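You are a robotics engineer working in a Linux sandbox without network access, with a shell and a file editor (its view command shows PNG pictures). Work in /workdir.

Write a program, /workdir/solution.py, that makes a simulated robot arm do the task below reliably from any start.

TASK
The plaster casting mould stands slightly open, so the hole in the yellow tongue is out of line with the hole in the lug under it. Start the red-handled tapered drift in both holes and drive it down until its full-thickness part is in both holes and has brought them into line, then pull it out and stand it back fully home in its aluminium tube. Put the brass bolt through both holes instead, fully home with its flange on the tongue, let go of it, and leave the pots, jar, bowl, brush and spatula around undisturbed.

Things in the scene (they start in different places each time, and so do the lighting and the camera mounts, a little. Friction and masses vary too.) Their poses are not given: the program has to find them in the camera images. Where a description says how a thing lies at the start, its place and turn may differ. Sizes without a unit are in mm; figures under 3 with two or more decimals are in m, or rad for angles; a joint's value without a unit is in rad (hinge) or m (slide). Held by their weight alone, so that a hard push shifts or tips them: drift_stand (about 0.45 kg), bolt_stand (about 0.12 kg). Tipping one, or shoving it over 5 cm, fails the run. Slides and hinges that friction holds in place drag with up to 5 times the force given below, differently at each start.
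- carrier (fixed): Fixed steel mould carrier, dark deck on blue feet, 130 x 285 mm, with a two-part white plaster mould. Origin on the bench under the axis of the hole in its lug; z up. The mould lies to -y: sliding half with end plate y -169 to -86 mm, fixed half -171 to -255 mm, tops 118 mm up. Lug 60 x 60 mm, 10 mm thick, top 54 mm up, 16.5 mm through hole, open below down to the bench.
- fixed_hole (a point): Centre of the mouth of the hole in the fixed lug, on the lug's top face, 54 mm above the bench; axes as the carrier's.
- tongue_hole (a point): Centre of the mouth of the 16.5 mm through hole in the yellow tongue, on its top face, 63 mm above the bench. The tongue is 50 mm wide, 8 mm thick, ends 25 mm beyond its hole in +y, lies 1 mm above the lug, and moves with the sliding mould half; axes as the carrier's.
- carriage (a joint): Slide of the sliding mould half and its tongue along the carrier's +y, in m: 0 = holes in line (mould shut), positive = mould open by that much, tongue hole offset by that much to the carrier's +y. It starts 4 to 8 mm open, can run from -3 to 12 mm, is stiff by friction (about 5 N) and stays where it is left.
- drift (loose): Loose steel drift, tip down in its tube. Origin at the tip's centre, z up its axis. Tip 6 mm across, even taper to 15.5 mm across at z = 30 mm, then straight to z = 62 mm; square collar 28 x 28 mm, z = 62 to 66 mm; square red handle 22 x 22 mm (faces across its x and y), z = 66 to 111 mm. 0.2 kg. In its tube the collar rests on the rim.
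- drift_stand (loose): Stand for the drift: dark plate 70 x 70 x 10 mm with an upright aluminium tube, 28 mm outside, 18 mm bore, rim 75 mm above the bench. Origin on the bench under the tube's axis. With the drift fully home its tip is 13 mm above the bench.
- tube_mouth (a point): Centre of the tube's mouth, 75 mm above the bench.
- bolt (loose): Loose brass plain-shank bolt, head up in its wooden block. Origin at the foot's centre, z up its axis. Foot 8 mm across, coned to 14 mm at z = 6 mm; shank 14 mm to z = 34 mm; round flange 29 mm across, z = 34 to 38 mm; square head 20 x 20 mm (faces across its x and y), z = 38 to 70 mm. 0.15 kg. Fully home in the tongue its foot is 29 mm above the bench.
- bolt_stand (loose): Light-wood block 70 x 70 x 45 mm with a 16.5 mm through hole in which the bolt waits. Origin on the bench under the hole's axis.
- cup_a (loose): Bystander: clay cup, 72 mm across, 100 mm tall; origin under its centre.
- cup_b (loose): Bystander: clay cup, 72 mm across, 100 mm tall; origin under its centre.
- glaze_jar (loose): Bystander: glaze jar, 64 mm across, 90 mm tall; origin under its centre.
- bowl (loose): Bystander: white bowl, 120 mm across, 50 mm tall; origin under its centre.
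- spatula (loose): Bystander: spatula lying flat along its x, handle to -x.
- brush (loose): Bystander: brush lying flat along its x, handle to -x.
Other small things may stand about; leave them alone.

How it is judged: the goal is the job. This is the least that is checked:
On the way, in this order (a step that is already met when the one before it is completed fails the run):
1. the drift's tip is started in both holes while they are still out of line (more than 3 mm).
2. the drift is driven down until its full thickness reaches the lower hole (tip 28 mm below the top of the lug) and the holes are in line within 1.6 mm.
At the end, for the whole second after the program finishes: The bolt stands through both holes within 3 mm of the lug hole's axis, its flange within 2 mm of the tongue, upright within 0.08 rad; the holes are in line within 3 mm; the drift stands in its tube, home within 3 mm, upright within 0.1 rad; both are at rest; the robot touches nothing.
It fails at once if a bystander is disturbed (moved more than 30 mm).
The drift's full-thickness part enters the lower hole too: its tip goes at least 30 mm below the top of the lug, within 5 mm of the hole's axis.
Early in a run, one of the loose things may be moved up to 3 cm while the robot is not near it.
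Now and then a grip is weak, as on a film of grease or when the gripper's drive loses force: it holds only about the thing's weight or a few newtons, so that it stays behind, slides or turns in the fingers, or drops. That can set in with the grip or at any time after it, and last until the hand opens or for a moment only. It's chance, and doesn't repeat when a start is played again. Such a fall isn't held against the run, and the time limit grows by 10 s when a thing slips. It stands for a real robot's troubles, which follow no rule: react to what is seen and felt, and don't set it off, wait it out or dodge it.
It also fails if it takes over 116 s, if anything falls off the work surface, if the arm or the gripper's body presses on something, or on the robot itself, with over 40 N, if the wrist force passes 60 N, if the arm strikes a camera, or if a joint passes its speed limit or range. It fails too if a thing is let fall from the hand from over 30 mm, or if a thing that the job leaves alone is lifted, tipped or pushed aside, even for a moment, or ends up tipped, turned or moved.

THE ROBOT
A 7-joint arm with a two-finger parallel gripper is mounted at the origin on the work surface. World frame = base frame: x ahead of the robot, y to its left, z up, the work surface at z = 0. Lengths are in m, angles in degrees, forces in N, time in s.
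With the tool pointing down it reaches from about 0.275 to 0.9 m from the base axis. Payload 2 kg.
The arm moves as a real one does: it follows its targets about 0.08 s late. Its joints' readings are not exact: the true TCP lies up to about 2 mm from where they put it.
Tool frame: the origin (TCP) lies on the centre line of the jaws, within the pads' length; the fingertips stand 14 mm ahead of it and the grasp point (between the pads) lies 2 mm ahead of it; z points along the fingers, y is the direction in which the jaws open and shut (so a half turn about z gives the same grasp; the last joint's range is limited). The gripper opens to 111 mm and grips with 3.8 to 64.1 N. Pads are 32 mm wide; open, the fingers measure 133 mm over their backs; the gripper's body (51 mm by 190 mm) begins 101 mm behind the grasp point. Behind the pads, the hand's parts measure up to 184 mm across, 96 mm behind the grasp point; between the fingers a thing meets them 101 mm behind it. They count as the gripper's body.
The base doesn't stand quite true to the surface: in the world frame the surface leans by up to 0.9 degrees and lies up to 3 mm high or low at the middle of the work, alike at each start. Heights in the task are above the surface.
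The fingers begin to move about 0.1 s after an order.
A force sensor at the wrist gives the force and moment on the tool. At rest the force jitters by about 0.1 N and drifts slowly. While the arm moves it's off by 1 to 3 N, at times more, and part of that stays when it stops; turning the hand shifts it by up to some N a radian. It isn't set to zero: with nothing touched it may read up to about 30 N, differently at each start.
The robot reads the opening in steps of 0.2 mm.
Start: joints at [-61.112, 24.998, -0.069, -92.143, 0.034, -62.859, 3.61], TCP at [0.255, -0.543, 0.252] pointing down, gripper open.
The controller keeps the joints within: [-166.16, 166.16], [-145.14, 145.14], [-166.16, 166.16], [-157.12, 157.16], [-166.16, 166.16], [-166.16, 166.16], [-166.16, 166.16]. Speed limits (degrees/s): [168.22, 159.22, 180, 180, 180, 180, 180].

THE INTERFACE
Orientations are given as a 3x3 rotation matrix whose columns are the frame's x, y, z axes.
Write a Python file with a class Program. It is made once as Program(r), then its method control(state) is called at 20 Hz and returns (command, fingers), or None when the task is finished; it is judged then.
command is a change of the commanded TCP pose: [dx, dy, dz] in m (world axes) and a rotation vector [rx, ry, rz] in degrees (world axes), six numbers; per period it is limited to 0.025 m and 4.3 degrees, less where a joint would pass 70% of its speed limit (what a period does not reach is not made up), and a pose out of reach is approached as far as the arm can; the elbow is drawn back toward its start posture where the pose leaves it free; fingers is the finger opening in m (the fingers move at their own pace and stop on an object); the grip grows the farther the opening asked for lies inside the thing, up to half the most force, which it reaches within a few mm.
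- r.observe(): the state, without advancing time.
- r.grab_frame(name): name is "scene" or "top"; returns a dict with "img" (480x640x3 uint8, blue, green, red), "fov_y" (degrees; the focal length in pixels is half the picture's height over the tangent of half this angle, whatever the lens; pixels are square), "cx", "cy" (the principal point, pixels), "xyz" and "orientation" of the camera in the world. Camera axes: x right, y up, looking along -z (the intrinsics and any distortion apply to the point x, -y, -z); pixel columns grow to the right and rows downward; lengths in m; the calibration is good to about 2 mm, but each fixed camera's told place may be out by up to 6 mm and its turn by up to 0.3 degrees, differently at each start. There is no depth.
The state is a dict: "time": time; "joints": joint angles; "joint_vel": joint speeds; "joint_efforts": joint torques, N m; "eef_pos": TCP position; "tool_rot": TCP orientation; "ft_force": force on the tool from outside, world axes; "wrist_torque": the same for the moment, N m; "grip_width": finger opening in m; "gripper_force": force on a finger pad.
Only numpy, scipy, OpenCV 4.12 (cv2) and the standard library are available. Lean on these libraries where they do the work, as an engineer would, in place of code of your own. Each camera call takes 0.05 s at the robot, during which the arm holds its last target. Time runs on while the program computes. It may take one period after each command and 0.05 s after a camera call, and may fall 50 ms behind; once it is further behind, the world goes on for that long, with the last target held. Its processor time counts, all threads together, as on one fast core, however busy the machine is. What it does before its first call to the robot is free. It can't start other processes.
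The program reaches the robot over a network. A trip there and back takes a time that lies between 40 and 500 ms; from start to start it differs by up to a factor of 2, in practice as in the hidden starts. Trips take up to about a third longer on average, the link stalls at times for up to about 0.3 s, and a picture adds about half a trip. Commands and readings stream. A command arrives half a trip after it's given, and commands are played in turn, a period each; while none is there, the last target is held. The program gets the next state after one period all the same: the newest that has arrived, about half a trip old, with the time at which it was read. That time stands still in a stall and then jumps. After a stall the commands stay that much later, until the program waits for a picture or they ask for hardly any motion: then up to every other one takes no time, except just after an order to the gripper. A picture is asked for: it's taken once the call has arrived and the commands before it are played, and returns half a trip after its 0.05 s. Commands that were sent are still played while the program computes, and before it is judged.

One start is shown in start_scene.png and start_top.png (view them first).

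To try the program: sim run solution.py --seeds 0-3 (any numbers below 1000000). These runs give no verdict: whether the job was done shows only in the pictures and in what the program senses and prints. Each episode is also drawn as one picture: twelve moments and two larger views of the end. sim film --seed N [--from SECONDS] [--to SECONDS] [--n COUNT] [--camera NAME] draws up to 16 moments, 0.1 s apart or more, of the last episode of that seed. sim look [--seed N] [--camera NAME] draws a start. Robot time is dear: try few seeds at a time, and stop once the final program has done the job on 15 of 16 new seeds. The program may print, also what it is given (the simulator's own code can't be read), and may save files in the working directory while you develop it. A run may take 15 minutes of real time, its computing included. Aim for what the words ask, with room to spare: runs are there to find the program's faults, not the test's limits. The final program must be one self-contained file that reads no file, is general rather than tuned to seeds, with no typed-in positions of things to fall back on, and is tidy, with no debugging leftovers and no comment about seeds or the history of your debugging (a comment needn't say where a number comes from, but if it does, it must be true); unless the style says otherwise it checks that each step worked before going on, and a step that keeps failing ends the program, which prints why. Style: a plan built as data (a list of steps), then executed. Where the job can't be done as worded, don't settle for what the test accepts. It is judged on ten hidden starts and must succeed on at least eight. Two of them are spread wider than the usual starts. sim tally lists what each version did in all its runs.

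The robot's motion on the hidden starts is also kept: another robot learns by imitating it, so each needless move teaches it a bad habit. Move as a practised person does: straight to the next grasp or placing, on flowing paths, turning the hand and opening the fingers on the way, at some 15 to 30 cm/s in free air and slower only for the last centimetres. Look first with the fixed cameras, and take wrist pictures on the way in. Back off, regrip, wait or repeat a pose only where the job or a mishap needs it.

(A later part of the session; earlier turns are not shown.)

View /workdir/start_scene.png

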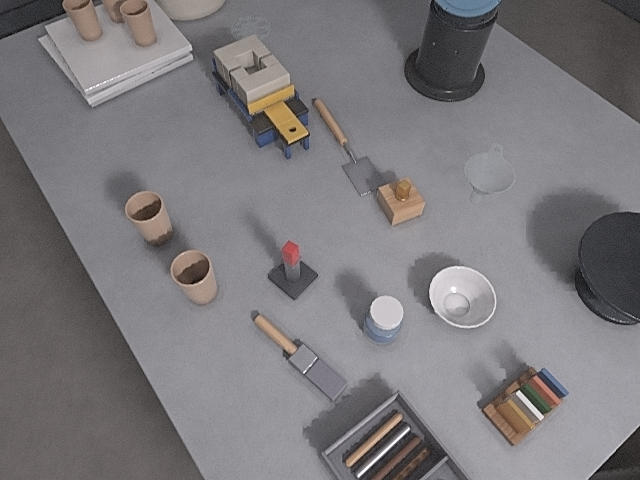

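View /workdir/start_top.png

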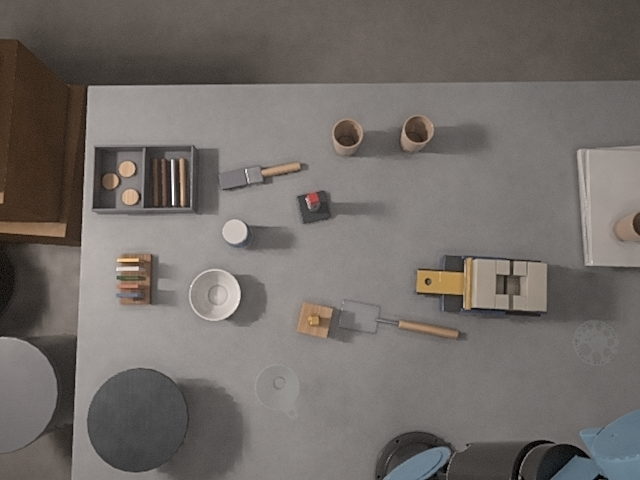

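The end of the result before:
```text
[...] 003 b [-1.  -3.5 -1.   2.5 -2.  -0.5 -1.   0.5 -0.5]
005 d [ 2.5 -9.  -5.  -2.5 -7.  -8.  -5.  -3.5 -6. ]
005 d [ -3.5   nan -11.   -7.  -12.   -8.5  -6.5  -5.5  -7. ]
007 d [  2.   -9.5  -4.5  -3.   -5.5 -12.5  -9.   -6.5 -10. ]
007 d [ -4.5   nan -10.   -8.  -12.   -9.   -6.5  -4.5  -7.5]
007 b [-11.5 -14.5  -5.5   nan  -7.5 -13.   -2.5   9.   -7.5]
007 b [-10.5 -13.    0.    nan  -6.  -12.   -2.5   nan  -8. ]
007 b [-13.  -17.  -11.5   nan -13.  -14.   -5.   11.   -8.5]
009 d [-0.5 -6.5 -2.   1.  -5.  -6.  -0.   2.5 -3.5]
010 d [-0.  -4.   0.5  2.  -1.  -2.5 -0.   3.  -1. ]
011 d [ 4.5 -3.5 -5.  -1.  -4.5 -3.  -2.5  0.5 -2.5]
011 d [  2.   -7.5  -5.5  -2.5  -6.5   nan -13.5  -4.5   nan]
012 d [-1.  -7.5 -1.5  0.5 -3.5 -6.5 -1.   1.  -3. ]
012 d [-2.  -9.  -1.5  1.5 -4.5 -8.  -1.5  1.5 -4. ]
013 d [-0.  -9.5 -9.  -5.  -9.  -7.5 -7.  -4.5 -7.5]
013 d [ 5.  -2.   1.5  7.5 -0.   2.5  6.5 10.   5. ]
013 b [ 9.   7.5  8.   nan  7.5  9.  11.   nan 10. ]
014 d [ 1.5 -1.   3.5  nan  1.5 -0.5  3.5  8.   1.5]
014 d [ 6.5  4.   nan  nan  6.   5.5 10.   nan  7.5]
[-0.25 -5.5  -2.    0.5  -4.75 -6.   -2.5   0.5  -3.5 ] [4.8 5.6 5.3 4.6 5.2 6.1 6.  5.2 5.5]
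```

```bash
cd /workdir && cat -n solution.py | sed -n 1,500p
```

```bash
cd /workdir && cat -n solution.py | sed -n 500,1000p
```

```text
     1	"""Line up the mould's holes with the drift, put the drift away and fit the bolt.
     2	
     3	The fixed cameras find the things, the hand itself serves as their calibration target, and the
     4	wrist force guards the insertions. The job is the list PLAN at the end of the file.
     5	
     6	Everything is worked out in the bench frame: the world frame, tilted and lifted so that z = 0 is
     7	the bench. Lengths are in m, except the arguments of box, ring and annulus, which are in mm.
     8	Angles are in rad.
     9	"""
    10	import itertools
    11	from dataclasses import dataclass
    12	from typing import Callable
    13	
    14	import cv2
    15	import numpy as np
    16	from scipy.optimize import least_squares
    17	from scipy.spatial.transform import Rotation
    18	
    19	cv2.setNumThreads(1)
    20	
    21	MM = 1e-3
    22	PERIOD = 0.05
    23	UP = np.array([0.0, 0.0, 1.0])
    24	
    25	# The bench's plane relative to the robot's base, measured by touching it with the fingertips.
    26	BENCH_ORIGIN = np.array([0.0, 0.0, 6.4 * MM])
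    27	BENCH_ROT = Rotation.from_rotvec([0.0038, 0.0110, 0.0]).as_matrix()
    28	
    29	
    30	class Setback(Exception):
    31	    """A step did not work and may be tried again."""
    32	
    33	
    34	class DeadEnd(Exception):
    35	    """A step did not work and there is no safe way to try again."""
    36	
    37	
    38	# ---------------------------------------------------------------- geometry
    39	
    40	def turn(yaw):
    41	    c, s = np.cos(yaw), np.sin(yaw)
    42	    return np.array([[c, -s, 0.0], [s, c, 0.0], [0.0, 0.0, 1.0]])
    43	
    44	
    45	def pointing_down(yaw):
    46	    return turn(yaw) @ np.diag([1.0, -1.0, -1.0])
    47	
    48	
    49	def towards(yaw):
    50	    return np.array([np.cos(yaw), np.sin(yaw)])
    51	
    52	
    53	def bearing(vector):
    54	    return np.arctan2(vector[1], vector[0])
    55	
    56	
    57	def wrap(angle, period=2 * np.pi):
    58	    return (angle + period / 2) % period - period / 2
    59	
    60	
    61	def at(xy, z):
    62	    return np.array([xy[0], xy[1], z])
    63	
    64	
    65	def box(xs, ys, zs):
    66	    return np.array(list(itertools.product(xs, ys, zs))) * MM
    67	
    68	
    69	def ring(radius, z, n=16):
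    70	    a = np.linspace(0, 2 * np.pi, n, endpoint=False)
    71	    return np.c_[radius * np.cos(a), radius * np.sin(a), np.full(n, z)] * MM
    72	
    73	
    74	def placed(points, pose):
    75	    """Points of a thing that stands on the bench at pose = (x, y, yaw)."""
    76	    return points @ turn(pose[2]).T + at(pose, 0.0)
    77	
    78	
    79	@dataclass(frozen=True)
    80	class Part:
    81	    """The drift or the bolt. Heights on the part count from its lower end."""
    82	    name: str
    83	    width: float        # across the square that is gripped
    84	    shoulder: float     # top of the collar or flange, where the square begins
    85	    length: float
    86	    grip: float         # where the TCP goes: the fingertips end just above the shoulder
    87	    in_stand: float     # height of the lower end above the bench when home in its stand,
    88	    in_mould: float     # and when resting on the tongue
    89	    stand_top: float
    90	    lying: float        # when it lies on the bench: height of the square's middle,
    91	    droop: float        # and the angle by which its upper end points below the level
    92	
    93	
    94	DRIFT = Part("drift", width=22 * MM, shoulder=66 * MM, length=111 * MM, grip=85 * MM,
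    95	             in_stand=13 * MM, in_mould=1 * MM, stand_top=75 * MM, lying=18.5 * MM, droop=-0.175)
    96	BOLT = Part("bolt", width=20 * MM, shoulder=38 * MM, length=70 * MM, grip=57 * MM,
    97	            in_stand=11 * MM, in_mould=29 * MM, stand_top=45 * MM, lying=12 * MM, droop=0.14)
    98	
    99	TONGUE_TOP, LUG_TOP = 63 * MM, 54 * MM
   100	TONGUE = box((-25, 25), (-60, 25), (55, 63))
   101	TONGUE_HOLE = ring(8.25, 63)
   102	HANDLE = box((-11, 11), (-11, 11), (79, 124))       # with the drift in its tube
   103	BLOCK = box((-35, 35), (-35, 35), (0, 45))
   104	TAPER = np.vstack([ring(3, 0, 8), ring(7.75, 30, 8)])
   105	SHANK = np.vstack([ring(4, 0, 8), ring(7, 6, 8), ring(7, 34, 8)])
   106	
   107	# The hand, in the tool frame.
   108	FINGERTIP = 14 * MM
   109	WRIST = 0.36                                        # rough distance back to the wrist
   110	HAND_PANEL = box((25,), (-89, 89), (-205, -112.5))  # the blue side of the gripper's body
   111	HAND_HULL = np.vstack([box((-16, 0, 16), (-28, -20, 20, 28), range(-90, 11, 10)),
   112	                       box((-26, 26), range(-96, 97, 16), range(-208, -95, 16))])
   113	
   114	# Weights on (blue, green, red) that make a colour stand out.
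   115	RED = np.float32([-0.3, -0.7, 1.0])
   116	PURE_RED = np.float32([0.3, -1.6, 1.0])             # no response to wood, clay or brass
   117	WARM = np.float32([-1.0, 0.0, 1.0])
   118	YELLOW = np.float32([-1.0, 1.0, 0.0])
   119	BRIGHT = np.float32([1, 1, 1]) / 3
   120	BRIGHT_YELLOW = np.float32([-0.5, 0.75, 0.25])
   121	BLUE = -WARM
   122	
   123	
   124	# ---------------------------------------------------------------- pictures
   125	
   126	class Picture:
   127	    """One frame and its camera, whose told pose can be corrected."""
   128	
   129	    def __init__(self, name, frame):
   130	        self.name = name
   131	        self.img = frame["img"].astype(np.float32)
   132	        self.size = np.array(self.img.shape[1::-1])
   133	        self.focal = self.size[1] / 2 / np.tan(np.radians(frame["fov_y"] / 2))
   134	        self.centre = np.array([frame["cx"], frame["cy"]])
   135	        self.told_pos = BENCH_ROT.T @ (np.asarray(frame["xyz"]) - BENCH_ORIGIN)
   136	        self.told_rot = BENCH_ROT.T @ np.asarray(frame["orientation"])
   137	        self.pos, self.rot = self.told_pos, self.told_rot
   138	
   139	    def correct(self, error):
   140	        self.pos = self.told_pos + error[:3]
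   141	        self.rot = cv2.Rodrigues(np.array(error[3:]))[0] @ self.told_rot
   142	
   143	    def project(self, points):
   144	        q = (points - self.pos) @ self.rot
   145	        return self.centre + self.focal * q[..., :2] * [-1, 1] / q[..., 2:]
   146	
   147	    def sample(self, pixels):
   148	        return cv2.remap(self.img, pixels.astype(np.float32), None, cv2.INTER_CUBIC,
   149	                         borderMode=cv2.BORDER_REPLICATE)
   150	
   151	    def colours(self, points):
   152	        """What is seen at rows of points."""
   153	        return self.sample(self.project(np.asarray(points)))
   154	
   155	    def plan_view(self, grid, z):
   156	        """The picture as seen from straight above, for things at height z."""
   157	        return self.colours(np.dstack([grid, np.full(grid.shape[:2], z)]))
   158	
   159	    def edges(self, pixels, normals, colours, reach):
   160	        """Where each colour falls off most steeply along its normal, and how far to trust that."""
   161	        steps = np.arange(-reach - 0.8, reach + 0.85, 0.1)
   162	        samples = self.sample(pixels[:, None] + normals[:, None] * steps[:, None])
   163	        profile = np.einsum("nsc,nc->ns", samples, colours)
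   164	        drop = profile[:, :-16] - profile[:, 16:]
   165	        offset, strength = steps[8:-8][drop.argmax(1)], drop.max(1)
   166	        trust = np.clip(2 * strength / max(np.quantile(strength, 0.7), 10) - 0.5, 0, 1)
   167	        inside = ((pixels > 2) & (pixels < self.size - 3)).all(1)
   168	        return offset, trust * inside * (abs(offset) < reach - 0.05)
   169	
   170	
   171	def outline(corners, counts, colours):
   172	    """Points along each shape's hull, as mixes of the corners, with outward normals and colours."""
   173	    mix, normals, weights = [], [], []
   174	    for first, count, colour in zip(np.cumsum([0, *counts]), counts, colours):
   175	        own = corners[first:first + count].astype(np.float32)
   176	        hull = first + cv2.convexHull(own, returnPoints=False)[:, 0]
   177	        for i, j in zip(hull, np.roll(hull, -1)):
   178	            side = corners[j] - corners[i]
   179	            length = np.hypot(*side)
   180	            n = max(1, int(length / 1.5))
   181	            rows = np.zeros((n, len(corners)))
   182	            rows[:, j] = (np.arange(n) + 0.5) / n
   183	            rows[:, i] = 1 - rows[:, j]
   184	            mix.append(rows)
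   185	            normals += [[side[1] / length, -side[0] / length]] * n
   186	            weights += [colour] * n
   187	    return np.vstack(mix), np.array(normals), np.array(weights)
   188	
   189	
   190	def fit(pics, shapes, colours, start, spread, reaches=(3, 2, 1.5, 1.5)):
   191	    """Fit the outlines of the convex point sets shapes(x), each of its colour, to the pictures.
   192	
   193	    x may stray from `start` by about `spread`; each round looks for edges within its reach, in
   194	    pixels. Returns x and the share of the outline that lies on edges.
   195	    """
   196	    start, spread = np.array(start, float), np.array(spread, float)
   197	    x = start
   198	    for reach in reaches:
   199	        counts = [len(shape) for shape in shapes(x)]
   200	        points = np.array([np.vstack(shapes(x + d)) for d in (0, *np.diag(spread * 1e-3))])
   201	        rows = []
   202	        for pic in pics:
   203	            corners = pic.project(points)
   204	            mix, normals, weights = outline(corners[0], counts, colours)
   205	            slopes = (mix @ (corners[1:] - corners[0]) * normals).sum(2).T * 1e3
   206	            swell = np.ones(len(mix))       # blur swells or shrinks the whole outline
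   207	            found = pic.edges(mix @ corners[0], normals, weights, reach)
   208	            rows.append(np.column_stack([slopes, swell, *found]))
   209	        rows = np.vstack(rows)
   210	        jac, offset, trust = rows[:, :-2], rows[:, -2], rows[:, -1]
   211	        weight = trust
   212	        for _ in range(6):
   213	            step = np.linalg.solve((jac.T * weight) @ jac + np.eye(len(x) + 1),
   214	                                   (jac.T * weight) @ offset - np.r_[(x - start) / spread, 0])
   215	            miss = offset - jac @ step
   216	            weight = trust / (1 + (miss / (0.2 + 0.2 * reach)) ** 2)
   217	        x = x + step[:-1] * spread
   218	    return x, float(np.mean(trust * (abs(miss) < 0.7)))
   219	
   220	
   221	def best_fit(fits):
   222	    return max(fits, key=lambda found: found[1])
   223	
   224	
   225	# ---------------------------------------------------------------- finding things
   226	
   227	CELL = 2 * MM
   228	
   229	
   230	def plan_grid(centre, reach):
   231	    n = round(reach / CELL)
   232	    return np.moveaxis(np.mgrid[-n:n + 1, -n:n + 1], 0, -1) * CELL + centre
   233	
   234	
   235	# The part of the bench that is searched.
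   236	WORK_AREA = np.moveaxis(np.mgrid[0.2:0.86:CELL, -0.35:0.63:CELL], 0, -1)
   237	
   238	
   239	def annulus(outer, inner=-1):
   240	    r = np.linalg.norm(plan_grid(0, outer * MM), axis=2) / MM
   241	    return ((r <= outer) & (r > inner)).astype(np.uint8)
   242	
   243	
   244	def mean_within(plane, outer, inner=-1):
   245	    kernel = annulus(outer, inner)
   246	    return cv2.filter2D(plane, -1, kernel.astype(np.float32) / kernel.sum())
   247	
   248	
   249	def handle_cue(view):
   250	    """A small red patch with nothing warm-coloured around it."""
   251	    return (mean_within(np.maximum(view @ PURE_RED, 0), 11)
   252	            - mean_within(np.maximum(view @ WARM, 0), 45, 32))
   253	
   254	
   255	def hole_cue(view):
   256	    """A spot that is yellow all round but not in the middle."""
   257	    yellow = view @ YELLOW
   258	    return cv2.erode(yellow, annulus(20, 15)) - mean_within(yellow, 5)
   259	
   260	
   261	def block_cue(view):
   262	    """An unbroken wood-coloured patch of the block's size."""
   263	    warm = np.clip(view @ WARM, 0, 50)
   264	    return (mean_within(warm, 33) + 0.5 * cv2.erode(warm, annulus(30, 22))
   265	            - 1.5 * mean_within(warm, 62, 52))
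   266	
   267	
   268	def fit_tongue(pic, xy):
   269	    yaws = np.radians(np.arange(0, 360, 3))
   270	    strip = box((-20, 0, 20), (-30, -45, -60, -72), (63,))
   271	    yaw = yaws[(pic.colours([placed(strip, [*xy, yaw]) for yaw in yaws]) @ YELLOW).mean(1).argmax()]
   272	    return fit([pic], lambda v: [placed(TONGUE, v), placed(TONGUE_HOLE, v)],
   273	               [BRIGHT_YELLOW, -BRIGHT], [*xy, yaw], [0.01, 0.01, 0.3])
   274	
   275	
   276	def fit_square(pic, xy, shape, colour, reach):
   277	    return best_fit(fit([pic], lambda v: [placed(shape, v)], [colour], [*xy, yaw],
   278	                        [0.01, 0.01, 0.5], (reach, 3, 2, 2)) for yaw in (-0.5, 0.0, 0.5))
   279	
   280	
   281	@dataclass(frozen=True)
   282	class Landmark:
   283	    z: float            # height at which it shows
   284	    cue: Callable       # plan view -> map of how well each place matches
   285	    fit: Callable       # picture, rough place -> (x, y, yaw), share of the outline found
   286	
   287	    def find(self, pics):
   288	        """Fit it in each picture, at the best match on which the pictures agree."""
   289	        maps = [self.cue(pic.plan_view(WORK_AREA, self.z)) for pic in pics]
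   290	        joint = np.min([cv2.dilate(m, annulus(14)) for m in maps], 0) + 0.2 * maps[0]
   291	        return [self.find_near(pic, WORK_AREA.reshape(-1, 2)[joint.argmax()], 22 * MM) for pic in pics]
   292	
   293	    def find_near(self, pic, xy, reach):
   294	        grid = plan_grid(xy, reach + 64 * MM)
   295	        near = np.linalg.norm(grid - xy, axis=2) < reach
   296	        return self.fit(pic, grid[near][self.cue(pic.plan_view(grid, self.z))[near].argmax()])
   297	
   298	
   299	LANDMARKS = {
   300	    "tongue": Landmark(TONGUE_TOP, hole_cue, fit_tongue),
   301	    "drift": Landmark(105 * MM, handle_cue, lambda pic, xy: fit_square(pic, xy, HANDLE, RED, 3)),
   302	    "bolt": Landmark(35 * MM, block_cue, lambda pic, xy: fit_square(pic, xy, BLOCK, WARM, 5)),
   303	}
   304	
   305	
   306	def square_turn(pics, spots, part, base):
   307	    """Turn, modulo a quarter, at which an upright part's square shows best, and how well."""
   308	    half, z0, z1 = part.width / 2, base + part.shoulder, base + part.length
   309	    yaws = np.radians(np.arange(-45, 45, 3.0))
   310	    t = np.linspace(-0.7, 0.7, 5)
   311	    rim = np.c_[np.full(5, half), t * half, np.full(5, z1)]
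   312	    post = np.c_[np.full(5, half), np.full(5, half), (z0 + z1) / 2 + t * (z1 - z0) / 2]
   313	    turns = np.array([[turn(yaw + k * np.pi / 2).T for k in range(4)] for yaw in yaws])
   314	    total = np.zeros(len(yaws))
   315	    for pic, xy in zip(pics, spots):
   316	        lines = pic.project(np.concatenate([rim @ turns, post @ turns], 1) + at(xy, 0.0))
   317	        along = lines[:, :, -1] - lines[:, :, 0]
   318	        length = np.linalg.norm(along, axis=2)
   319	        normal = (along[..., ::-1] * [1, -1] / length[..., None])[:, :, None]
   320	        nearness = (post[0] @ turns)[..., :2] @ (pic.pos[:2] - xy[:2])
   321	        length[:, 4:] *= nearness > nearness.min(1, keepdims=True)   # the far post is hidden
   322	        scores = []
   323	        for shift in itertools.product((-0.7, 0, 0.7), repeat=2):
   324	            a, b = (pic.sample((lines + shift + s * normal).reshape(-1, 5, 2)) for s in (-0.7, 0.7))
   325	            contrast = np.linalg.norm(np.median(a - b, 1), axis=1).reshape(length.shape)
   326	            scores.append((np.sqrt(contrast) * length).sum(1) / length.sum(1))
   327	        total += np.max(scores, 0)
   328	    return yaws[total.argmax()], total.max()
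   329	
   330	
   331	def mould_opening(pic, tongue_pose):
   332	    """How far the mould is open, from the far edges of its halves (about 76 mm apart when shut)."""
   333	    xs, ys = np.r_[-48:-27:4, 28:49:4], np.arange(-275, -160, 0.25)
   334	    points = box(xs, ys, (118,)).reshape(len(xs), len(ys), 3)
   335	    line = (pic.colours(placed(points, tongue_pose)) @ BRIGHT).mean(0)
   336	    rise, ys = line[8:] - line[:-8], ys[4:-4]
   337	    fixed, sliding = (ys[m][rise[m].argmax()] for m in (abs(ys + 252) < 8, abs(ys + 169) < 6))
   338	    return (sliding - fixed - 76) * MM
   339	
   340	
   341	def plate_shift(before, now, xy):
   342	    """How far the plate of the drift's stand has moved from xy; zero unless it plainly has."""
   343	    patch, around = (pic.plan_view(plan_grid(xy, reach), 10 * MM) @ BRIGHT
   344	                     for pic, reach in ((before, 46 * MM), (now, 90 * MM)))
   345	    match = cv2.matchTemplate(around, patch, cv2.TM_CCOEFF_NORMED)
   346	    shift = plan_grid(0, 44 * MM).reshape(-1, 2)[match.argmax()]
   347	    unmoved = match[len(match) // 2, len(match) // 2]
   348	    plain = match.max() > max(0.6, unmoved + 0.15) and np.linalg.norm(shift) > 5 * MM
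   349	    return shift if plain else np.zeros(2)
   350	
   351	
   352	def tip_offset(pic, tip):
   353	    """Sideways offset, as the camera sees it, of the drift's grey taper over the yellow tongue."""
   354	    across = pic.rot[:, 0] * [1, 1, 0]
   355	    shift, share = fit([pic], lambda v: [TAPER + tip + v[0] * across + v[1] * UP], [-YELLOW],
   356	                       [0, 0], [0.005, 0.005], (4, 3, 2, 1.5))
   357	    return shift[0] * across[:2] if share > 0.35 else np.zeros(2)
   358	
   359	
   360	def seen_grip(pic, part, pos, rot):
   361	    """How far the TCP is above the held part's lower end, from where its top meets the far pad."""
   362	    far = -np.sign((pic.pos - pos) @ rot[:, 1])
   363	    zs = np.arange(-40, 14, 0.5)
   364	    points = box((2, 5, 8), (far * part.width / 2 / MM,), zs).reshape(3, len(zs), 3)
   365	    line = (pic.colours(points @ rot.T + pos) @ WARM).mean(0)
   366	    bare = zs[(zs < zs[line.argmax()]) & (line < max(12, 0.3 * line.max()))]
   367	    if line.max() < 20 or len(bare) == 0:
   368	        return None
   369	    return part.length + (bare.max() + 1) * MM      # blur makes the part look a little taller
   370	
   371	
   372	def standing_height(pic, part, xy, home):
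   373	    """Rough height of the lower end of a part that stands at xy; None if it is not seen there."""
   374	    bases = home + np.arange(0, 46 if part is DRIFT else 22, 3) * MM
   375	    if part is BOLT:
   376	        mouth = at(xy, home + 34 * MM)
   377	        axis = mouth + box((0,), (0,), range(0, 32, 2))
   378	        head, inside, around = pic.colours([axis, mouth + ring(4, 0), mouth + ring(12, 0)])
   379	        empty_hole = (inside @ BRIGHT).mean() < 0.7 * np.quantile(around @ BRIGHT, 0.2)
   380	        if empty_hole or (head @ WARM).min() < 20:
   381	            return None
   382	        return max(bases, key=lambda base: square_turn([pic], [xy], part, base)[1])
   383	    axis = box((0,), (0,), range(55, 126, 5))
   384	    red = (pic.colours([axis + at(xy, base) for base in bases]) @ PURE_RED).mean(1)
   385	    rough = bases[red.argmax()]
   386	    start = [*xy, square_turn([pic], [xy], part, rough)[0], rough]
   387	    pose, share = fit([pic], lambda v: [placed(HANDLE, v) + (v[3] - part.in_stand) * UP], [PURE_RED],
   388	                      start, [0.0003, 0.0003, 0.3, 0.03], (5, 3, 2, 2))
   389	    return pose[3] if red.max() > 15 and share > 0.35 and abs(pose[3] - rough) < 12 * MM else None
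   390	
   391	
   392	def lying_pose(pics, before, part):
   393	    """Lower end of a part that has come to lie on the bench, and the direction in which it points."""
   394	    middle, half = (part.shoulder + part.length) / 2, part.width / 2 / MM
   395	    square = box((-half, half), (-half, half), (part.shoulder / MM, part.length / MM))
   396	    if part is DRIFT:       # its shiny shaft shows no steady outline
   397	        cue, shapes, colours = PURE_RED, [square], [RED]
   398	    else:
   399	        cue, shapes, colours = YELLOW, [square, SHANK], [WARM, WARM]
   400	
   401	    def strength(pic):
   402	        return np.maximum(pic.plan_view(WORK_AREA, part.lying) @ cue, 0)
   403	
   404	    def frame(v):
   405	        return Rotation.from_euler("ZY", [v[3], np.pi / 2 + part.droop]).as_matrix()
   406	
   407	    def lying(v):
   408	        return [(shape - middle * UP) @ frame(v).T + v[:3] for shape in shapes]
   409	
   410	    gain = np.min([mean_within(strength(new) - strength(old), 12) for new, old in zip(pics, before)], 0)
   411	    xy = WORK_AREA.reshape(-1, 2)[gain.argmax()]
   412	    # The rest of the part lies in the direction in which the pictures have changed most.
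   413	    headings = np.radians(np.arange(0, 360, 5))
   414	    rays = [[at(xy - r * middle * towards(h), 13 * MM) for r in np.linspace(0.3, 0.85, 12)]
   415	            for h in headings]
   416	    change = sum(np.linalg.norm(new.colours(rays) - old.colours(rays), axis=2)
   417	                 for new, old in zip(pics, before))
   418	    heading = headings[np.sqrt(change).mean(1).argmax()]
   419	    v, share = best_fit(fit(pics, lying, colours, [*(xy + ahead * towards(heading)), part.lying, heading],
   420	                            [0.01, 0.01, 0.001, 0.3], (5, 3, 2, 2)) for ahead in (0, 8 * MM))
   421	    if gain.max() < 15 or share < 0.35:
   422	        raise Setback(f"cannot find the {part.name}")
   423	    down = -frame(v)[:, 2]
   424	    return v[:3] + middle * down, down
   425	
   426	
   427	class Obstacles:
   428	    """What the hand could run into: known posts (xy, radius, top), and what the pictures show."""
   429	
   430	    def __init__(self, pics, posts):
   431	        self.pics, self.posts, self.masks = pics, posts, []
   432	        for pic in pics:
   433	            ratio = pic.img / (cv2.medianBlur(pic.img.astype(np.uint8), 151) + 1.0)
   434	            tinted, brightness = ratio.max(2) > 1.3 * ratio.min(2), ratio.mean(2)
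   435	            self.masks.append(tinted | (brightness > 1.22) | (brightness < 0.5))
   436	
   437	    def room(self, pos, rot):
   438	        """Least distance between the hand and a post."""
   439	        hand = HAND_HULL @ rot.T + pos
   440	        return min(np.maximum(np.linalg.norm(hand[:, :2] - xy, axis=1) - radius, hand[:, 2] - top).min()
   441	                   for xy, radius, top in self.posts)
   442	
   443	    def clutter(self, pos, rot):
   444	        """Number of low points of the hand at which both pictures show something other than bench."""
   445	        hand = HAND_HULL @ rot.T + pos - 6 * MM * UP
   446	        hit = hand[:, 2] < 125 * MM
   447	        for xy, radius, _ in self.posts:    # these are known better than the pictures show them
   448	            hit &= np.linalg.norm(hand[:, :2] - xy, axis=1) > radius + 15 * MM
   449	        for pic, mask in zip(self.pics, self.masks):
   450	            u, v = np.clip(pic.project(hand).round().astype(int), 0, pic.size - 1).T
   451	            hit &= mask[v, u]
   452	        return hit.sum()
   453	
   454	
   455	class Survey:
   456	    """Places of the landmarks and errors of both cameras, adjusted together to all sightings."""
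   457	
   458	    CAMERAS = ("top", "scene")
   459	    CAMERA_SPREAD = np.tile([3.5 * MM] * 3 + [0.003] * 3, 2)
   460	    HEIGHT_SPREAD = 0.8 * MM
   461	    PIXEL_SPREAD = 0.25
   462	
   463	    def __init__(self, pics):
   464	        self.pics = pics
   465	        self.sightings = []     # (picture, landmark's name or None, point, pixel)
   466	        self.errors = dict.fromkeys(self.CAMERAS, np.zeros(6))
   467	        self.places, poses = {}, {}
   468	        for name, mark in LANDMARKS.items():
   469	            poses[name], shares = zip(*mark.find(pics))
   470	            if min(shares) < 0.3:
   471	                raise Setback(f"cannot make out the {name}")
   472	            self.places[name] = poses[name][0][:2]
   473	            for pic, pose in zip(pics, poses[name]):
   474	                self.sightings.append((pic, name, mark.z * UP, pic.project(at(pose, mark.z))))
   475	        self.carrier_yaw = poses["tongue"][0][2]
   476	        self.opening = np.clip(mould_opening(pics[0], poses["tongue"][0]), 4 * MM, 8 * MM)
   477	        self.turns = {part: square_turn(pics, poses[part.name], part, part.in_stand)[0]
   478	                      for part in (DRIFT, BOLT)}
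   479	        if self.adjust() > 1.5:
   480	            raise Setback("the two cameras disagree")
   481	
   482	    def adjust(self):
   483	        """Returns the largest miss, in pixels."""
   484	        def misses(x):
   485	            self.errors = dict(zip(self.CAMERAS, x[:12].reshape(2, 6)))
   486	            self.places = dict(zip(self.places, x[13:].reshape(-1, 2)))
   487	            out = [x[:12] / self.CAMERA_SPREAD, x[12:13] / self.HEIGHT_SPREAD]
   488	            for pic, name, point, pixel in self.sightings:
   489	                pic.correct(self.errors[pic.name])
   490	                where = point + at(self.places[name], x[12]) if name else point
   491	                out.append((pic.project(where) - pixel) / self.PIXEL_SPREAD)
   492	            return np.concatenate(out)
   493	
   494	        start = np.concatenate([*self.errors.values(), [0.0], *self.places.values()])
   495	        best = least_squares(misses, start, x_scale=MM, loss="soft_l1", f_scale=2.5, ftol=1e-3).x
   496	        return abs(misses(best)[13:]).max() * self.PIXEL_SPREAD
   497	
   498	    def sight_hand(self, pic, pos, rot):
   499	        """Calibrate on the hand's blue side, which is at a known pose, if enough of it is seen."""
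   500	        side = np.sign((pic.pos - pos) @ rot[:, 0])
```

```text
   500	        side = np.sign((pic.pos - pos) @ rot[:, 0])
   501	        panel = (HAND_PANEL * [side, 1, 1]) @ rot.T + pos
   502	        shift, share = fit([pic], lambda v: [panel + pic.rot @ v], [BLUE], np.zeros(3),
   503	                           [0.01, 0.01, 0.003], (9, 5, 3, 2, 1.5))
   504	        if share > 0.4:
   505	            middle = panel.mean(0)
   506	            self.sightings.append((pic, None, middle, pic.project(middle + pic.rot @ shift)))
   507	            self.adjust()
   508	
   509	    @property
   510	    def calibrated(self):
   511	        return any(name is None for _, name, _, _ in self.sightings)
   512	
   513	
   514	# ---------------------------------------------------------------- the arm
   515	
   516	FAST, BRISK, NEAR, DRIVE = 0.30, 0.18, 0.07, 0.015      # m/s
   517	FEEL = 0.005            # slow enough to stop on a hard contact in spite of the network's delay
   518	LEAD = 2 * MM           # a press commands at most this far beyond the true TCP, which bounds its force
   519	BRAKING = 1.2           # m/s^2
   520	TURN_RATE = 1.0         # rad/s
   521	OPEN = 50 * MM
   522	SQUEEZE = 6 * MM
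   523	CARRY = 115 * MM        # height of a carried part's lower end
   524	
   525	
   526	def never():
   527	    return False
   528	
   529	
   530	class Arm:
   531	    """Keeps the commanded pose. Its moves are generators that yield one command per period."""
   532	
   533	    def __init__(self, state):
   534	        self.sense(state)
   535	        self.pos, self.rot, self.width = self.tcp, self.tool_rot, self.opening
   536	        self.bias = self.raw_force
   537	
   538	    def sense(self, state):
   539	        self.time = state["time"]
   540	        self.tcp = BENCH_ROT.T @ (np.asarray(state["eef_pos"]) - BENCH_ORIGIN)
   541	        self.tool_rot = BENCH_ROT.T @ np.asarray(state["tool_rot"])
   542	        self.raw_force = BENCH_ROT.T @ np.asarray(state["ft_force"])
   543	        self.opening = state["grip_width"]
   544	
   545	    def resync(self):
   546	        """At rest: adopt the true pose if the arm has not followed the commands. True if it has."""
   547	        twist = Rotation.from_matrix(self.tool_rot @ self.rot.T).magnitude()
   548	        followed = np.linalg.norm(self.tcp - self.pos) < 7 * MM and twist < 0.04
   549	        if not followed:
   550	            self.pos, self.rot = self.tcp, self.tool_rot
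   551	        return followed
   552	
   553	    def tare(self):
   554	        self.bias = self.raw_force
   555	
   556	    @property
   557	    def force(self):
   558	        return self.raw_force - self.bias
   559	
   560	    @property
   561	    def yaw(self):
   562	        return bearing(self.rot[:, 0])
   563	
   564	    def blocked(self):
   565	        """Is there more push from below than rubbing on the side of a hole explains?"""
   566	        return self.force[2] > 6 + 0.7 * np.hypot(*self.force[:2])
   567	
   568	    def command(self, step):
   569	        self.pos = self.pos + step[:3]
   570	        self.rot = Rotation.from_rotvec(step[3:]).as_matrix() @ self.rot
   571	        return np.r_[BENCH_ROT @ step[:3], np.degrees(BENCH_ROT @ step[3:])], self.width
   572	
   573	    def wait(self, seconds, until=never):
   574	        for _ in range(round(seconds / PERIOD)):
   575	            if until():
   576	                break
   577	            yield self.command(np.zeros(6))
   578	        return until()
   579	
   580	    def move(self, *legs, ease=0.45, until=never):
   581	        """Flow through legs of (place, speed) or (place, speed, orientation), rounding the corners.
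   582	
   583	        Returns True if `until` cut the move short.
   584	        """
   585	        pos, rot, steps = self.pos, self.rot, []
   586	        for place, speed, *rest in legs:
   587	            goal = rest[0] if rest else rot
   588	            swing = Rotation.from_matrix(goal @ rot.T).as_rotvec()
   589	            seconds = max(np.linalg.norm(place - pos) / speed, np.linalg.norm(swing) / TURN_RATE)
   590	            n = max(1, round(seconds / PERIOD))
   591	            steps += [np.r_[place - pos, swing] / n] * n
   592	            pos, rot = place, goal
   593	        window = np.hanning(round(ease / PERIOD) + 2)[1:-1]
   594	        for step in np.transpose([np.convolve(axis, window / window.sum()) for axis in np.transpose(steps)]):
   595	            if until():
   596	                n = int(np.linalg.norm(step[:3]) / (BRAKING * PERIOD ** 2))
   597	                for share in np.linspace(1, 0, n + 2)[1:-1]:
   598	                    yield self.command(step * share)
   599	                return True
   600	            yield self.command(step)
   601	        return False
   602	
   603	    def press(self, floor, until):
   604	        """Creep down, never far ahead of the true TCP, until `until` (True) or the floor (False)."""
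   605	        for _ in range(round(15 / PERIOD)):
   606	            if until() or self.tcp[2] < floor:
   607	                break
   608	            sink = np.clip(self.pos[2] - (self.tcp[2] - LEAD), 0, FEEL * PERIOD)
   609	            yield self.command(np.array([0, 0, -sink, 0, 0, 0]))
   610	        return until()
   611	
   612	    def route(self, goal, height, rot):
   613	        """Legs up to `height`, across, clear of the robot's base, and straight down to `goal`."""
   614	        start, end = at(self.pos, max(self.pos[2], height)), at(goal, max(goal[2], height))
   615	        legs = [(start, BRISK), (end, FAST, rot), (goal, BRISK)]
   616	        line = np.linspace(start, end, 21)
   617	        radii = np.hypot(line[:, 0], line[:, 1])
   618	        k = radii.argmin()
   619	        if radii[k] < min(0.33, radii[0], radii[-1]) - 10 * MM:
   620	            swing = Rotation.from_matrix(rot @ self.rot.T).as_rotvec()
   621	            partly = Rotation.from_rotvec(swing * k / 20).as_matrix() @ self.rot
   622	            legs.insert(1, (at(line[k] * 0.33 / radii[k], line[k, 2]), FAST, partly))
   623	        return legs
   624	
   625	
   626	def slanted_grasp(take, end, down, end_goal, obstacles):
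   627	    """Choose how to hold a lying part at `take` so that its lower `end` can be stood at `end_goal`.
   628	
   629	    Returns the hand's orientation for taking it, and its place and orientation for putting it down.
   630	    """
   631	    jaws = np.cross(UP, down) / np.linalg.norm(np.cross(UP, down))
   632	    raising = Rotation.from_rotvec(jaws * np.arccos(-down[2])).as_matrix()
   633	
   634	    def cost(pos, rot):
   635	        wrist = pos - WRIST * rot[:, 2]
   636	        twist = abs(wrap(bearing(rot[:, 1]) + np.pi / 2 - bearing(wrist)))
   637	        stretch = abs(np.hypot(*wrist[:2]) - 0.6)
   638	        outward = max(rot[:2, 2] @ towards(bearing(pos)), 0)    # leads to the wrist's singularity
   639	        squeeze = max(10 * MM - obstacles.room(pos, rot), 0)
   640	        return (3 * obstacles.clutter(pos, rot) + (squeeze / MM) ** 2 + (stretch / 0.22) ** 10
   641	                + (twist / 1.4) ** 8 + (outward / 0.25) ** 4 + np.arccos(-rot[2, 2]) ** 4)
   642	
   643	    options = []
   644	    for lean, side in itertools.product(np.radians([15, 25, 35, 45, 55]), (1, -1)):
   645	        forward = np.sin(lean) * np.cross(jaws, UP) - np.cos(lean) * UP
   646	        rot = np.c_[np.cross(side * jaws, forward), side * jaws, forward]
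   647	        taking = cost(take, rot)
   648	        for yaw in np.radians(np.arange(0, 360, 20)):
   649	            swing = turn(yaw) @ raising
   650	            put = end_goal + swing @ (take - end)
   651	            effort = (Rotation.from_matrix(swing).magnitude() / 2.4) ** 6
   652	            options.append((taking + cost(put, swing @ rot) + effort, rot, put, swing @ rot))
   653	    _, take_rot, put, put_rot = min(options, key=lambda option: option[0])
   654	    if min(obstacles.room(take, take_rot), obstacles.room(put, put_rot)) < -3 * MM:
   655	        raise DeadEnd("it lies where the hand has no room to stand it up")
   656	    return take_rot, put, put_rot
   657	
   658	
   659	# ---------------------------------------------------------------- the job
   660	
   661	STAND, MOULD = "stand", "mould"
   662	
   663	# Shifts of aim, across and along the mould, for successive tries at a hole that was missed.
   664	NUDGES = np.array([(0, 0), (0, -2), (2.5, 1), (-2.5, 1)]) * MM
   665	
   666	
   667	class Job:
   668	    """What is known about the scene, and the actions that the plan's steps are made of."""
   669	
   670	    def __init__(self, robot):
   671	        self.robot = robot
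   672	        self.arm = Arm(robot.observe())
   673	        self.survey = None
   674	        self.stands = {}        # part -> (xy of its stand, the picture from close by that showed it)
   675	        self.lug = None         # xy of the lug's hole, once the drift has felt it
   676	        self.gap = None         # how far the holes are taken to be out of line
   677	        self.held = None
   678	        self.grip = None        # height of the TCP above the held part's lower end
   679	        self.misses = 0         # failed tries at the present hole
   680	
   681	    # Where things are
   682	
   683	    def view(self, xy):
   684	        """Bearing of the scene camera from a place."""
   685	        return bearing(self.survey.pics[1].pos[:2] - xy)
   686	
   687	    def mould_axis(self):
   688	        return towards(self.survey.carrier_yaw + np.pi / 2)
   689	
   690	    def site(self, part, name):
   691	        """Place of the part's STAND or of the MOULD, and its lower end's height when home there."""
   692	        if name == STAND:
   693	            xy = self.stands[part][0] if part in self.stands else self.survey.places[part.name]
   694	            return xy, part.in_stand
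   695	        seen = self.survey.places["tongue"] - self.survey.opening * self.mould_axis()
   696	        return seen if self.lug is None else self.lug, part.in_mould
   697	
   698	    def nudge(self):
   699	        return turn(self.survey.carrier_yaw)[:2, :2] @ NUDGES[self.misses % len(NUDGES)]
   700	
   701	    def clearance(self, xy):
   702	        """Height at which the way to xy is free: higher if it leads over the standing drift."""
   703	        line = np.linspace(self.arm.pos[:2], xy, 30)
   704	        over_drift = np.linalg.norm(line - self.site(DRIFT, STAND)[0], axis=1).min() < 70 * MM
   705	        return CARRY + 30 * MM if over_drift and self.held is not DRIFT else CARRY
   706	
   707	    def tip(self, xy, z):
   708	        """The TCP's place that puts the held part's lower end at (xy, z)."""
   709	        return at(xy, z + self.grip)
   710	
   711	    # Looking
   712	
   713	    def picture(self, name):
   714	        pic = Picture(name, self.robot.grab_frame(name))
   715	        self.arm.sense(self.robot.observe())
   716	        if self.survey:
   717	            pic.correct(self.survey.errors[name])
   718	        return pic
   719	
   720	    def look(self):
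   721	        """Take a picture of the hand at its work, and calibrate the camera on it."""
   722	        yield from self.arm.wait(0.2)
   723	        pic = self.picture("scene")
   724	        if not self.arm.resync():
   725	            raise Setback("the arm did not get where it was sent")
   726	        self.survey.sight_hand(pic, self.arm.tcp, self.arm.tool_rot)
   727	        return pic
   728	
   729	    def look_from_aside(self):
   730	        """Swing the arm out of both cameras' way and take their pictures."""
   731	        side = min(bearing(xy) for xy in self.survey.places.values()) - 0.6
   732	        yield from self.arm.move(*self.arm.route(at(0.45 * towards(side), 0.22), 0.18, pointing_down(0)))
   733	        return [self.picture(name) for name in Survey.CAMERAS]
   734	
   735	    def approach(self, part, xy, base, square):
   736	        """Stop just short of a standing part, where the camera sees it and the hand, and look."""
   737	        arm, view = self.arm, self.view(xy)
   738	        height = max(base + part.length + FINGERTIP + 27 * MM, 150 * MM)
   739	        lookout = at(xy - 20 * MM * towards(view), height)
   740	        rot = pointing_down(view + wrap(square - view, np.pi / 2))
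   741	        arm.width = OPEN
   742	        yield from arm.move(*arm.route(lookout, self.clearance(xy) + FINGERTIP, rot))
   743	        return (yield from self.look())
   744	
   745	    def visit_stand(self, part):
   746	        """Approach a part in its stand and see whether that has been moved. Returns the picture."""
   747	        mark, square = LANDMARKS[part.name], self.survey.turns[part]
   748	        pic = yield from self.approach(part, *self.site(part, STAND), square)
   749	        if not self.survey.calibrated:
   750	            raise Setback("cannot make out the hand")
   751	        xy = self.site(part, STAND)[0]
   752	        pose, share = mark.find_near(pic, xy, 45 * MM)
   753	        if share < 0.45:
   754	            pic = (yield from self.look_from_aside())[1]
   755	            pose, share = mark.find_near(pic, xy, 45 * MM)
   756	            if share < 0.3:
   757	                raise Setback(f"cannot see the {part.name} in its stand")
   758	            yield from self.approach(part, pose[:2], part.in_stand, square)
   759	        moved = np.linalg.norm(pose[:2] - xy)
   760	        if moved > 2.5 * MM:
   761	            print(f"the {part.name}'s stand has moved {moved / MM:.0f} mm")
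   762	            xy = pose[:2]
   763	            self.survey.turns[part] = square_turn([pic], [xy], part, part.in_stand)[0]
   764	        self.stands[part] = xy, pic
   765	        return pic
   766	
   767	    def regauge(self, pic):
   768	        """Allow for any sliding of the held part in the fingers. True if it has slid."""
   769	        part = self.held
   770	        grip = seen_grip(pic, part, self.arm.tcp, self.arm.tool_rot)
   771	        if grip is None or abs(max(grip, part.grip) - self.grip) < 6 * MM:
   772	            return False
   773	        self.grip = max(grip, part.grip)
   774	        print(f"the {part.name} now hangs {(self.grip - part.grip) / MM:.0f} mm low in the fingers")
   775	        return True
   776	
   777	    # Handling
   778	
   779	    def close_on(self, part):
   780	        arm = self.arm
   781	        arm.width = part.width - SQUEEZE
   782	        closed = yield from arm.wait(2.0, until=lambda: arm.opening < part.width + 2.5 * MM)
   783	        if not closed or arm.opening < part.width - SQUEEZE / 2:
   784	            raise Setback(f"the fingers did not close on the {part.name}")
   785	        self.held, self.grip = part, part.grip
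   786	
   787	    def grasp(self, part, xy, base, square):
   788	        arm = self.arm
   789	        rot = pointing_down(arm.yaw + wrap(square - arm.yaw, np.pi / 2))
   790	        above, goal = at(xy, base + part.length + FINGERTIP + 12 * MM), at(xy, base + part.grip)
   791	        yield from arm.move((above, BRISK, rot), (goal + 15 * MM * UP, BRISK), (goal, NEAR), ease=0.35)
   792	        yield from self.close_on(part)
   793	
   794	    def release(self):
   795	        """Take the load off the part and open the fingers."""
   796	        yield from self.arm.move((self.arm.tcp, NEAR), ease=0.1)
   797	        self.arm.width, self.held = OPEN, None
   798	        yield from self.arm.wait(0.25)
   799	
   800	    def dropped(self):
   801	        return self.held is not None and self.arm.opening < self.held.width - SQUEEZE / 2
   802	
   803	    def check_held(self):
   804	        if self.dropped():
   805	            part, self.held = self.held, None
   806	            raise Setback(f"the {part.name} slipped out of the fingers")
   807	
   808	    def carry(self, xy, z):
   809	        """Bring the held part's lower end to (xy, z), turned so that the camera sees it, and look."""
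   810	        arm, view = self.arm, self.view(xy)
   811	        slant = wrap(arm.yaw - view)
   812	        rot = pointing_down(view + np.copysign(np.clip(abs(slant), 0.55, 0.75), slant))
   813	        height = self.clearance(xy) if np.linalg.norm(arm.pos[:2] - xy) > 20 * MM else z
   814	        yield from arm.move(*arm.route(self.tip(xy, z), height + self.grip, rot), until=self.dropped)
   815	        self.check_held()
   816	        pic = yield from self.look()
   817	        self.check_held()
   818	        arm.tare()
   819	        return pic
   820	
   821	    def back_off(self, reason, z):
   822	        """Take the load off at once, lift the part's lower end to z and give up this try."""
   823	        yield from self.arm.move((self.tip(self.arm.pos, z), NEAR), ease=0.15)
   824	        self.misses += 1
   825	        raise Setback(reason)
   826	
   827	    def seat(self, xy, home, mouth, legs=()):
   828	        """After `legs`, press the held part home and let go of it."""
   829	        arm, part = self.arm, self.held
   830	
   831	        def stop():
   832	            return arm.blocked() or self.dropped()
   833	
   834	        touched = yield from arm.move(*legs, (self.tip(xy, home), FEEL), ease=0.3, until=stop)
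   835	        if not touched:
   836	            touched = yield from arm.press(home + part.grip - 9 * MM, until=stop)
   837	        self.check_held()
   838	        if not touched or arm.tcp[2] - self.grip > home + 7 * MM:
   839	            yield from self.back_off(f"the {part.name} did not come home", mouth + 10 * MM)
   840	        self.misses = 0
   841	        yield from self.release()
   842	
   843	    # Getting back a part that slipped out
   844	
   845	    def standing(self, pic, part):
   846	        """(site, xy, height of the lower end) of a part seen upright in its stand or in the mould."""
   847	        for name in (STAND, MOULD):
   848	            xy, home = self.site(part, name)
   849	            base = standing_height(pic, part, xy, home)
   850	            if base is not None:
   851	                may_be_wedged = (part, name) == (DRIFT, MOULD)
   852	                return name, xy, max(base, home) if may_be_wedged or base > home + 10 * MM else home
   853	        return None
   854	
   855	    def retrieve(self, part, goal=None):
   856	        """Find a lost part and grasp it, unless it is plainly home at `goal`. Returns its site."""
   857	        arm, found = self.arm, None
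   858	        arm.width = OPEN
   859	        xy, home = min((self.site(part, name) for name in (STAND, MOULD)),
   860	                       key=lambda site: np.linalg.norm(site[0] - arm.tcp[:2]))
   861	        if np.linalg.norm(xy - arm.tcp[:2]) < 35 * MM:
   862	            pic = yield from self.approach(part, xy, home + 10 * MM, arm.yaw)
   863	            found = self.standing(pic, part)
   864	        if not found:
   865	            pics = yield from self.look_from_aside()
   866	            found = self.standing(pics[1], part)
   867	            if found:
   868	                square = square_turn(pics, [found[1]] * 2, part, found[2])[0]
   869	                pic = yield from self.approach(part, *found[1:], square)
   870	            else:
   871	                yield from self.stand_up(part, pics)
   872	                pic = yield from self.visit_stand(part)
   873	            found = self.standing(pic, part)
   874	        if not found:
   875	            raise Setback(f"the {part.name} does not stand where it can be grasped")
   876	        name, xy, base = found
   877	        # The drift sinks home by its weight; the bolt may be pinched, so it has to be pressed.
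   878	        if name != goal or base > self.site(part, name)[1] or part is BOLT:
   879	            yield from self.grasp(part, xy, base, square_turn([pic], [xy], part, base)[0])
   880	        return name
   881	
   882	    def lower_slanted(self, place, rot, last, height):
   883	        """Go to `place` by way of `height`, feeling out the `last` stretch. False if held up early."""
   884	        arm = self.arm
   885	        yield from arm.move(*arm.route(place + last * UP, height, rot), until=self.dropped)
   886	        yield from arm.wait(0.9)
   887	        self.check_held()
   888	        if not arm.resync():
   889	            raise DeadEnd("the arm cannot reach the slanted pose that it needs")
   890	        arm.tare()
   891	        bumped = yield from arm.move((place + (last - 10 * MM) * UP, 2 * FEEL), (place, 1.5 * DRIVE),
   892	                                     ease=0.3, until=lambda: np.linalg.norm(arm.force) > 6)
   893	        if bumped and arm.tcp[2] > place[2] + 10 * MM:
   894	            yield from arm.move((at(arm.pos, place[2] + last + 5 * MM), NEAR), ease=0.15)
   895	            return False
   896	        if bumped:
   897	            yield from arm.move((arm.tcp, NEAR), ease=0.1)
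   898	        return True
   899	
   900	    def stand_up(self, part, pics):
   901	        """Take a lying part with the hand at a slant, swing it upright and set it into its stand."""
   902	        end, down = lying_pose(pics, self.survey.pics, part)
   903	        print(f"the {part.name} lies on the bench")
   904	        xy, home = self.site(part, STAND)
   905	        block, share = LANDMARKS["bolt"].find_near(pics[0], self.site(BOLT, STAND)[0], 45 * MM)
   906	        if part is BOLT and share > 0.45:               # the fall may have knocked the light block
   907	            xy = block[:2]
   908	            self.stands[BOLT] = xy, pics[1]
   909	        other = BOLT if part is DRIFT else DRIFT
   910	        obstacles = Obstacles(pics, [
   911	            (self.site(other, STAND)[0], 17 * MM, other.in_stand + other.length),
   912	            (self.site(DRIFT, STAND)[0], 14 * MM, DRIFT.stand_top),
   913	            (self.site(BOLT, STAND)[0], 40 * MM, BOLT.stand_top),
   914	            (self.site(part, MOULD)[0], 35 * MM, TONGUE_TOP)])
   915	        take = end - down * (part.shoulder + 24 * MM)   # the pads' corners clear the shoulder
   916	        take[2] = max(take[2], 25 * MM)                 # and the bench
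   917	        take_rot, put, put_rot = slanted_grasp(take, end, down, at(xy, home + 8 * MM), obstacles)
   918	
   919	        self.arm.width = part.width + 18 * MM
   920	        if not (yield from self.lower_slanted(take, take_rot, 50 * MM, 180 * MM)):
   921	            raise DeadEnd(f"something is in the way of the lying {part.name}")
   922	        yield from self.close_on(part)
   923	        height = self.clearance(xy) + put[2] - home
   924	        for shift in (0, -4 * MM, 4 * MM):              # the lower end is least sure along the pads
   925	            aim = put + shift * np.cross(UP, put_rot[:, 1])
   926	            if (yield from self.lower_slanted(aim, put_rot, part.stand_top - home - 2 * MM, height)):
   927	                break
   928	            height = 0
   929	        else:
   930	            raise DeadEnd(f"cannot get the {part.name} into its stand")
   931	        yield from self.arm.wait(0.5)
   932	        yield from self.release()
   933	        self.survey.turns[part] = bearing(put_rot[:, 1])
   934	
   935	    # The plan's actions
   936	
   937	    def find_things(self):
   938	        yield from self.arm.wait(PERIOD)
   939	        self.survey = Survey([self.picture(name) for name in Survey.CAMERAS])
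   940	        self.gap = self.survey.opening
   941	
   942	    def pick(self, part):
   943	        yield from self.visit_stand(part)
   944	        yield from self.grasp(part, *self.site(part, STAND), self.survey.turns[part])
   945	
   946	    def line_up(self):
   947	        """Thread the drift's tip through the overlap of the holes, then drive it onto the lug's axis."""
   948	        arm, axis = self.arm, self.mould_axis()
   949	        if self.held is not DRIFT:
   950	            yield from self.retrieve(DRIFT)
   951	        to_tongue = max(self.gap - 2 * MM, 0) * axis
   952	        pic = yield from self.carry(self.site(DRIFT, MOULD)[0] + to_tongue, TONGUE_TOP + 10 * MM)
   953	        lug = self.site(DRIFT, MOULD)[0] + self.nudge()
   954	        if not self.regauge(pic):
   955	            lug = lug - tip_offset(pic, arm.tcp - self.grip * UP)
   956	        overlap = lug + min(2.6 * MM, self.gap) * axis
   957	
   958	        def depth():
   959	            return LUG_TOP - (arm.tcp[2] - self.grip)
   960	
   961	        def stop():
   962	            return self.dropped() or (arm.blocked() if depth() < 3 * MM else arm.force[2] > 42)
   963	
   964	        legs = [(self.tip(lug + to_tongue, TONGUE_TOP + 2 * MM), NEAR / 2),
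   965	                (self.tip(overlap, LUG_TOP + 1 * MM), FEEL),
   966	                (self.tip(overlap, LUG_TOP - 4 * MM), FEEL),
   967	                (self.tip(lug, LUG_TOP - 30 * MM), DRIVE)]
   968	        for _ in range(3):
   969	            doubt = min(self.grip - DRIFT.grip, 5 * MM)     # a slide is gauged only roughly
   970	            legs.append((self.tip(lug, LUG_TOP - 40 * MM - doubt), DRIVE))
   971	            if (yield from arm.move(*legs, ease=0.3, until=stop)):
   972	                break
   973	            yield from arm.wait(1.5, until=lambda: depth() > 37 * MM + doubt or stop())
   974	            # A drift that hung low in a weak grip may have been pushed up instead of going in.
   975	            if doubt == 0 or not self.regauge((yield from self.look())):
   976	                break
   977	            legs = []
   978	        self.check_held()
   979	        if depth() > 10 * MM:       # the play that the taper leaves at this depth
   980	            self.gap = min(self.gap, max(9 * MM - 0.3 * depth(), 0))
   981	        if depth() < 36 * MM:
   982	            yield from self.back_off(f"the drift stopped at a depth of {depth() / MM:.0f} mm",
   983	                                     TONGUE_TOP + 10 * MM)
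   984	        self.lug, self.misses = arm.tcp[:2], 0
   985	        yield from arm.move((at(self.lug, arm.pos[2]), NEAR), ease=0.1)
   986	
   987	    def put_home(self, part, site):
   988	        """Stand the drift fully home in its STAND, or the bolt in the MOULD."""
   989	        mouth = part.stand_top if site == STAND else TONGUE_TOP
   990	        if self.held is not part and (yield from self.retrieve(part, site)) == site:
   991	            if self.held:
   992	                self.arm.tare()
   993	                yield from self.seat(*self.site(part, site), mouth)
   994	            return
   995	        xy, home = self.site(part, site)
   996	        pic = yield from self.carry(xy + self.nudge(), mouth + 10 * MM)
   997	        self.regauge(pic)
   998	        if site == STAND:
   999	            shift = plate_shift(self.stands[part][1], pic, xy)
  1000	            if shift.any():
```

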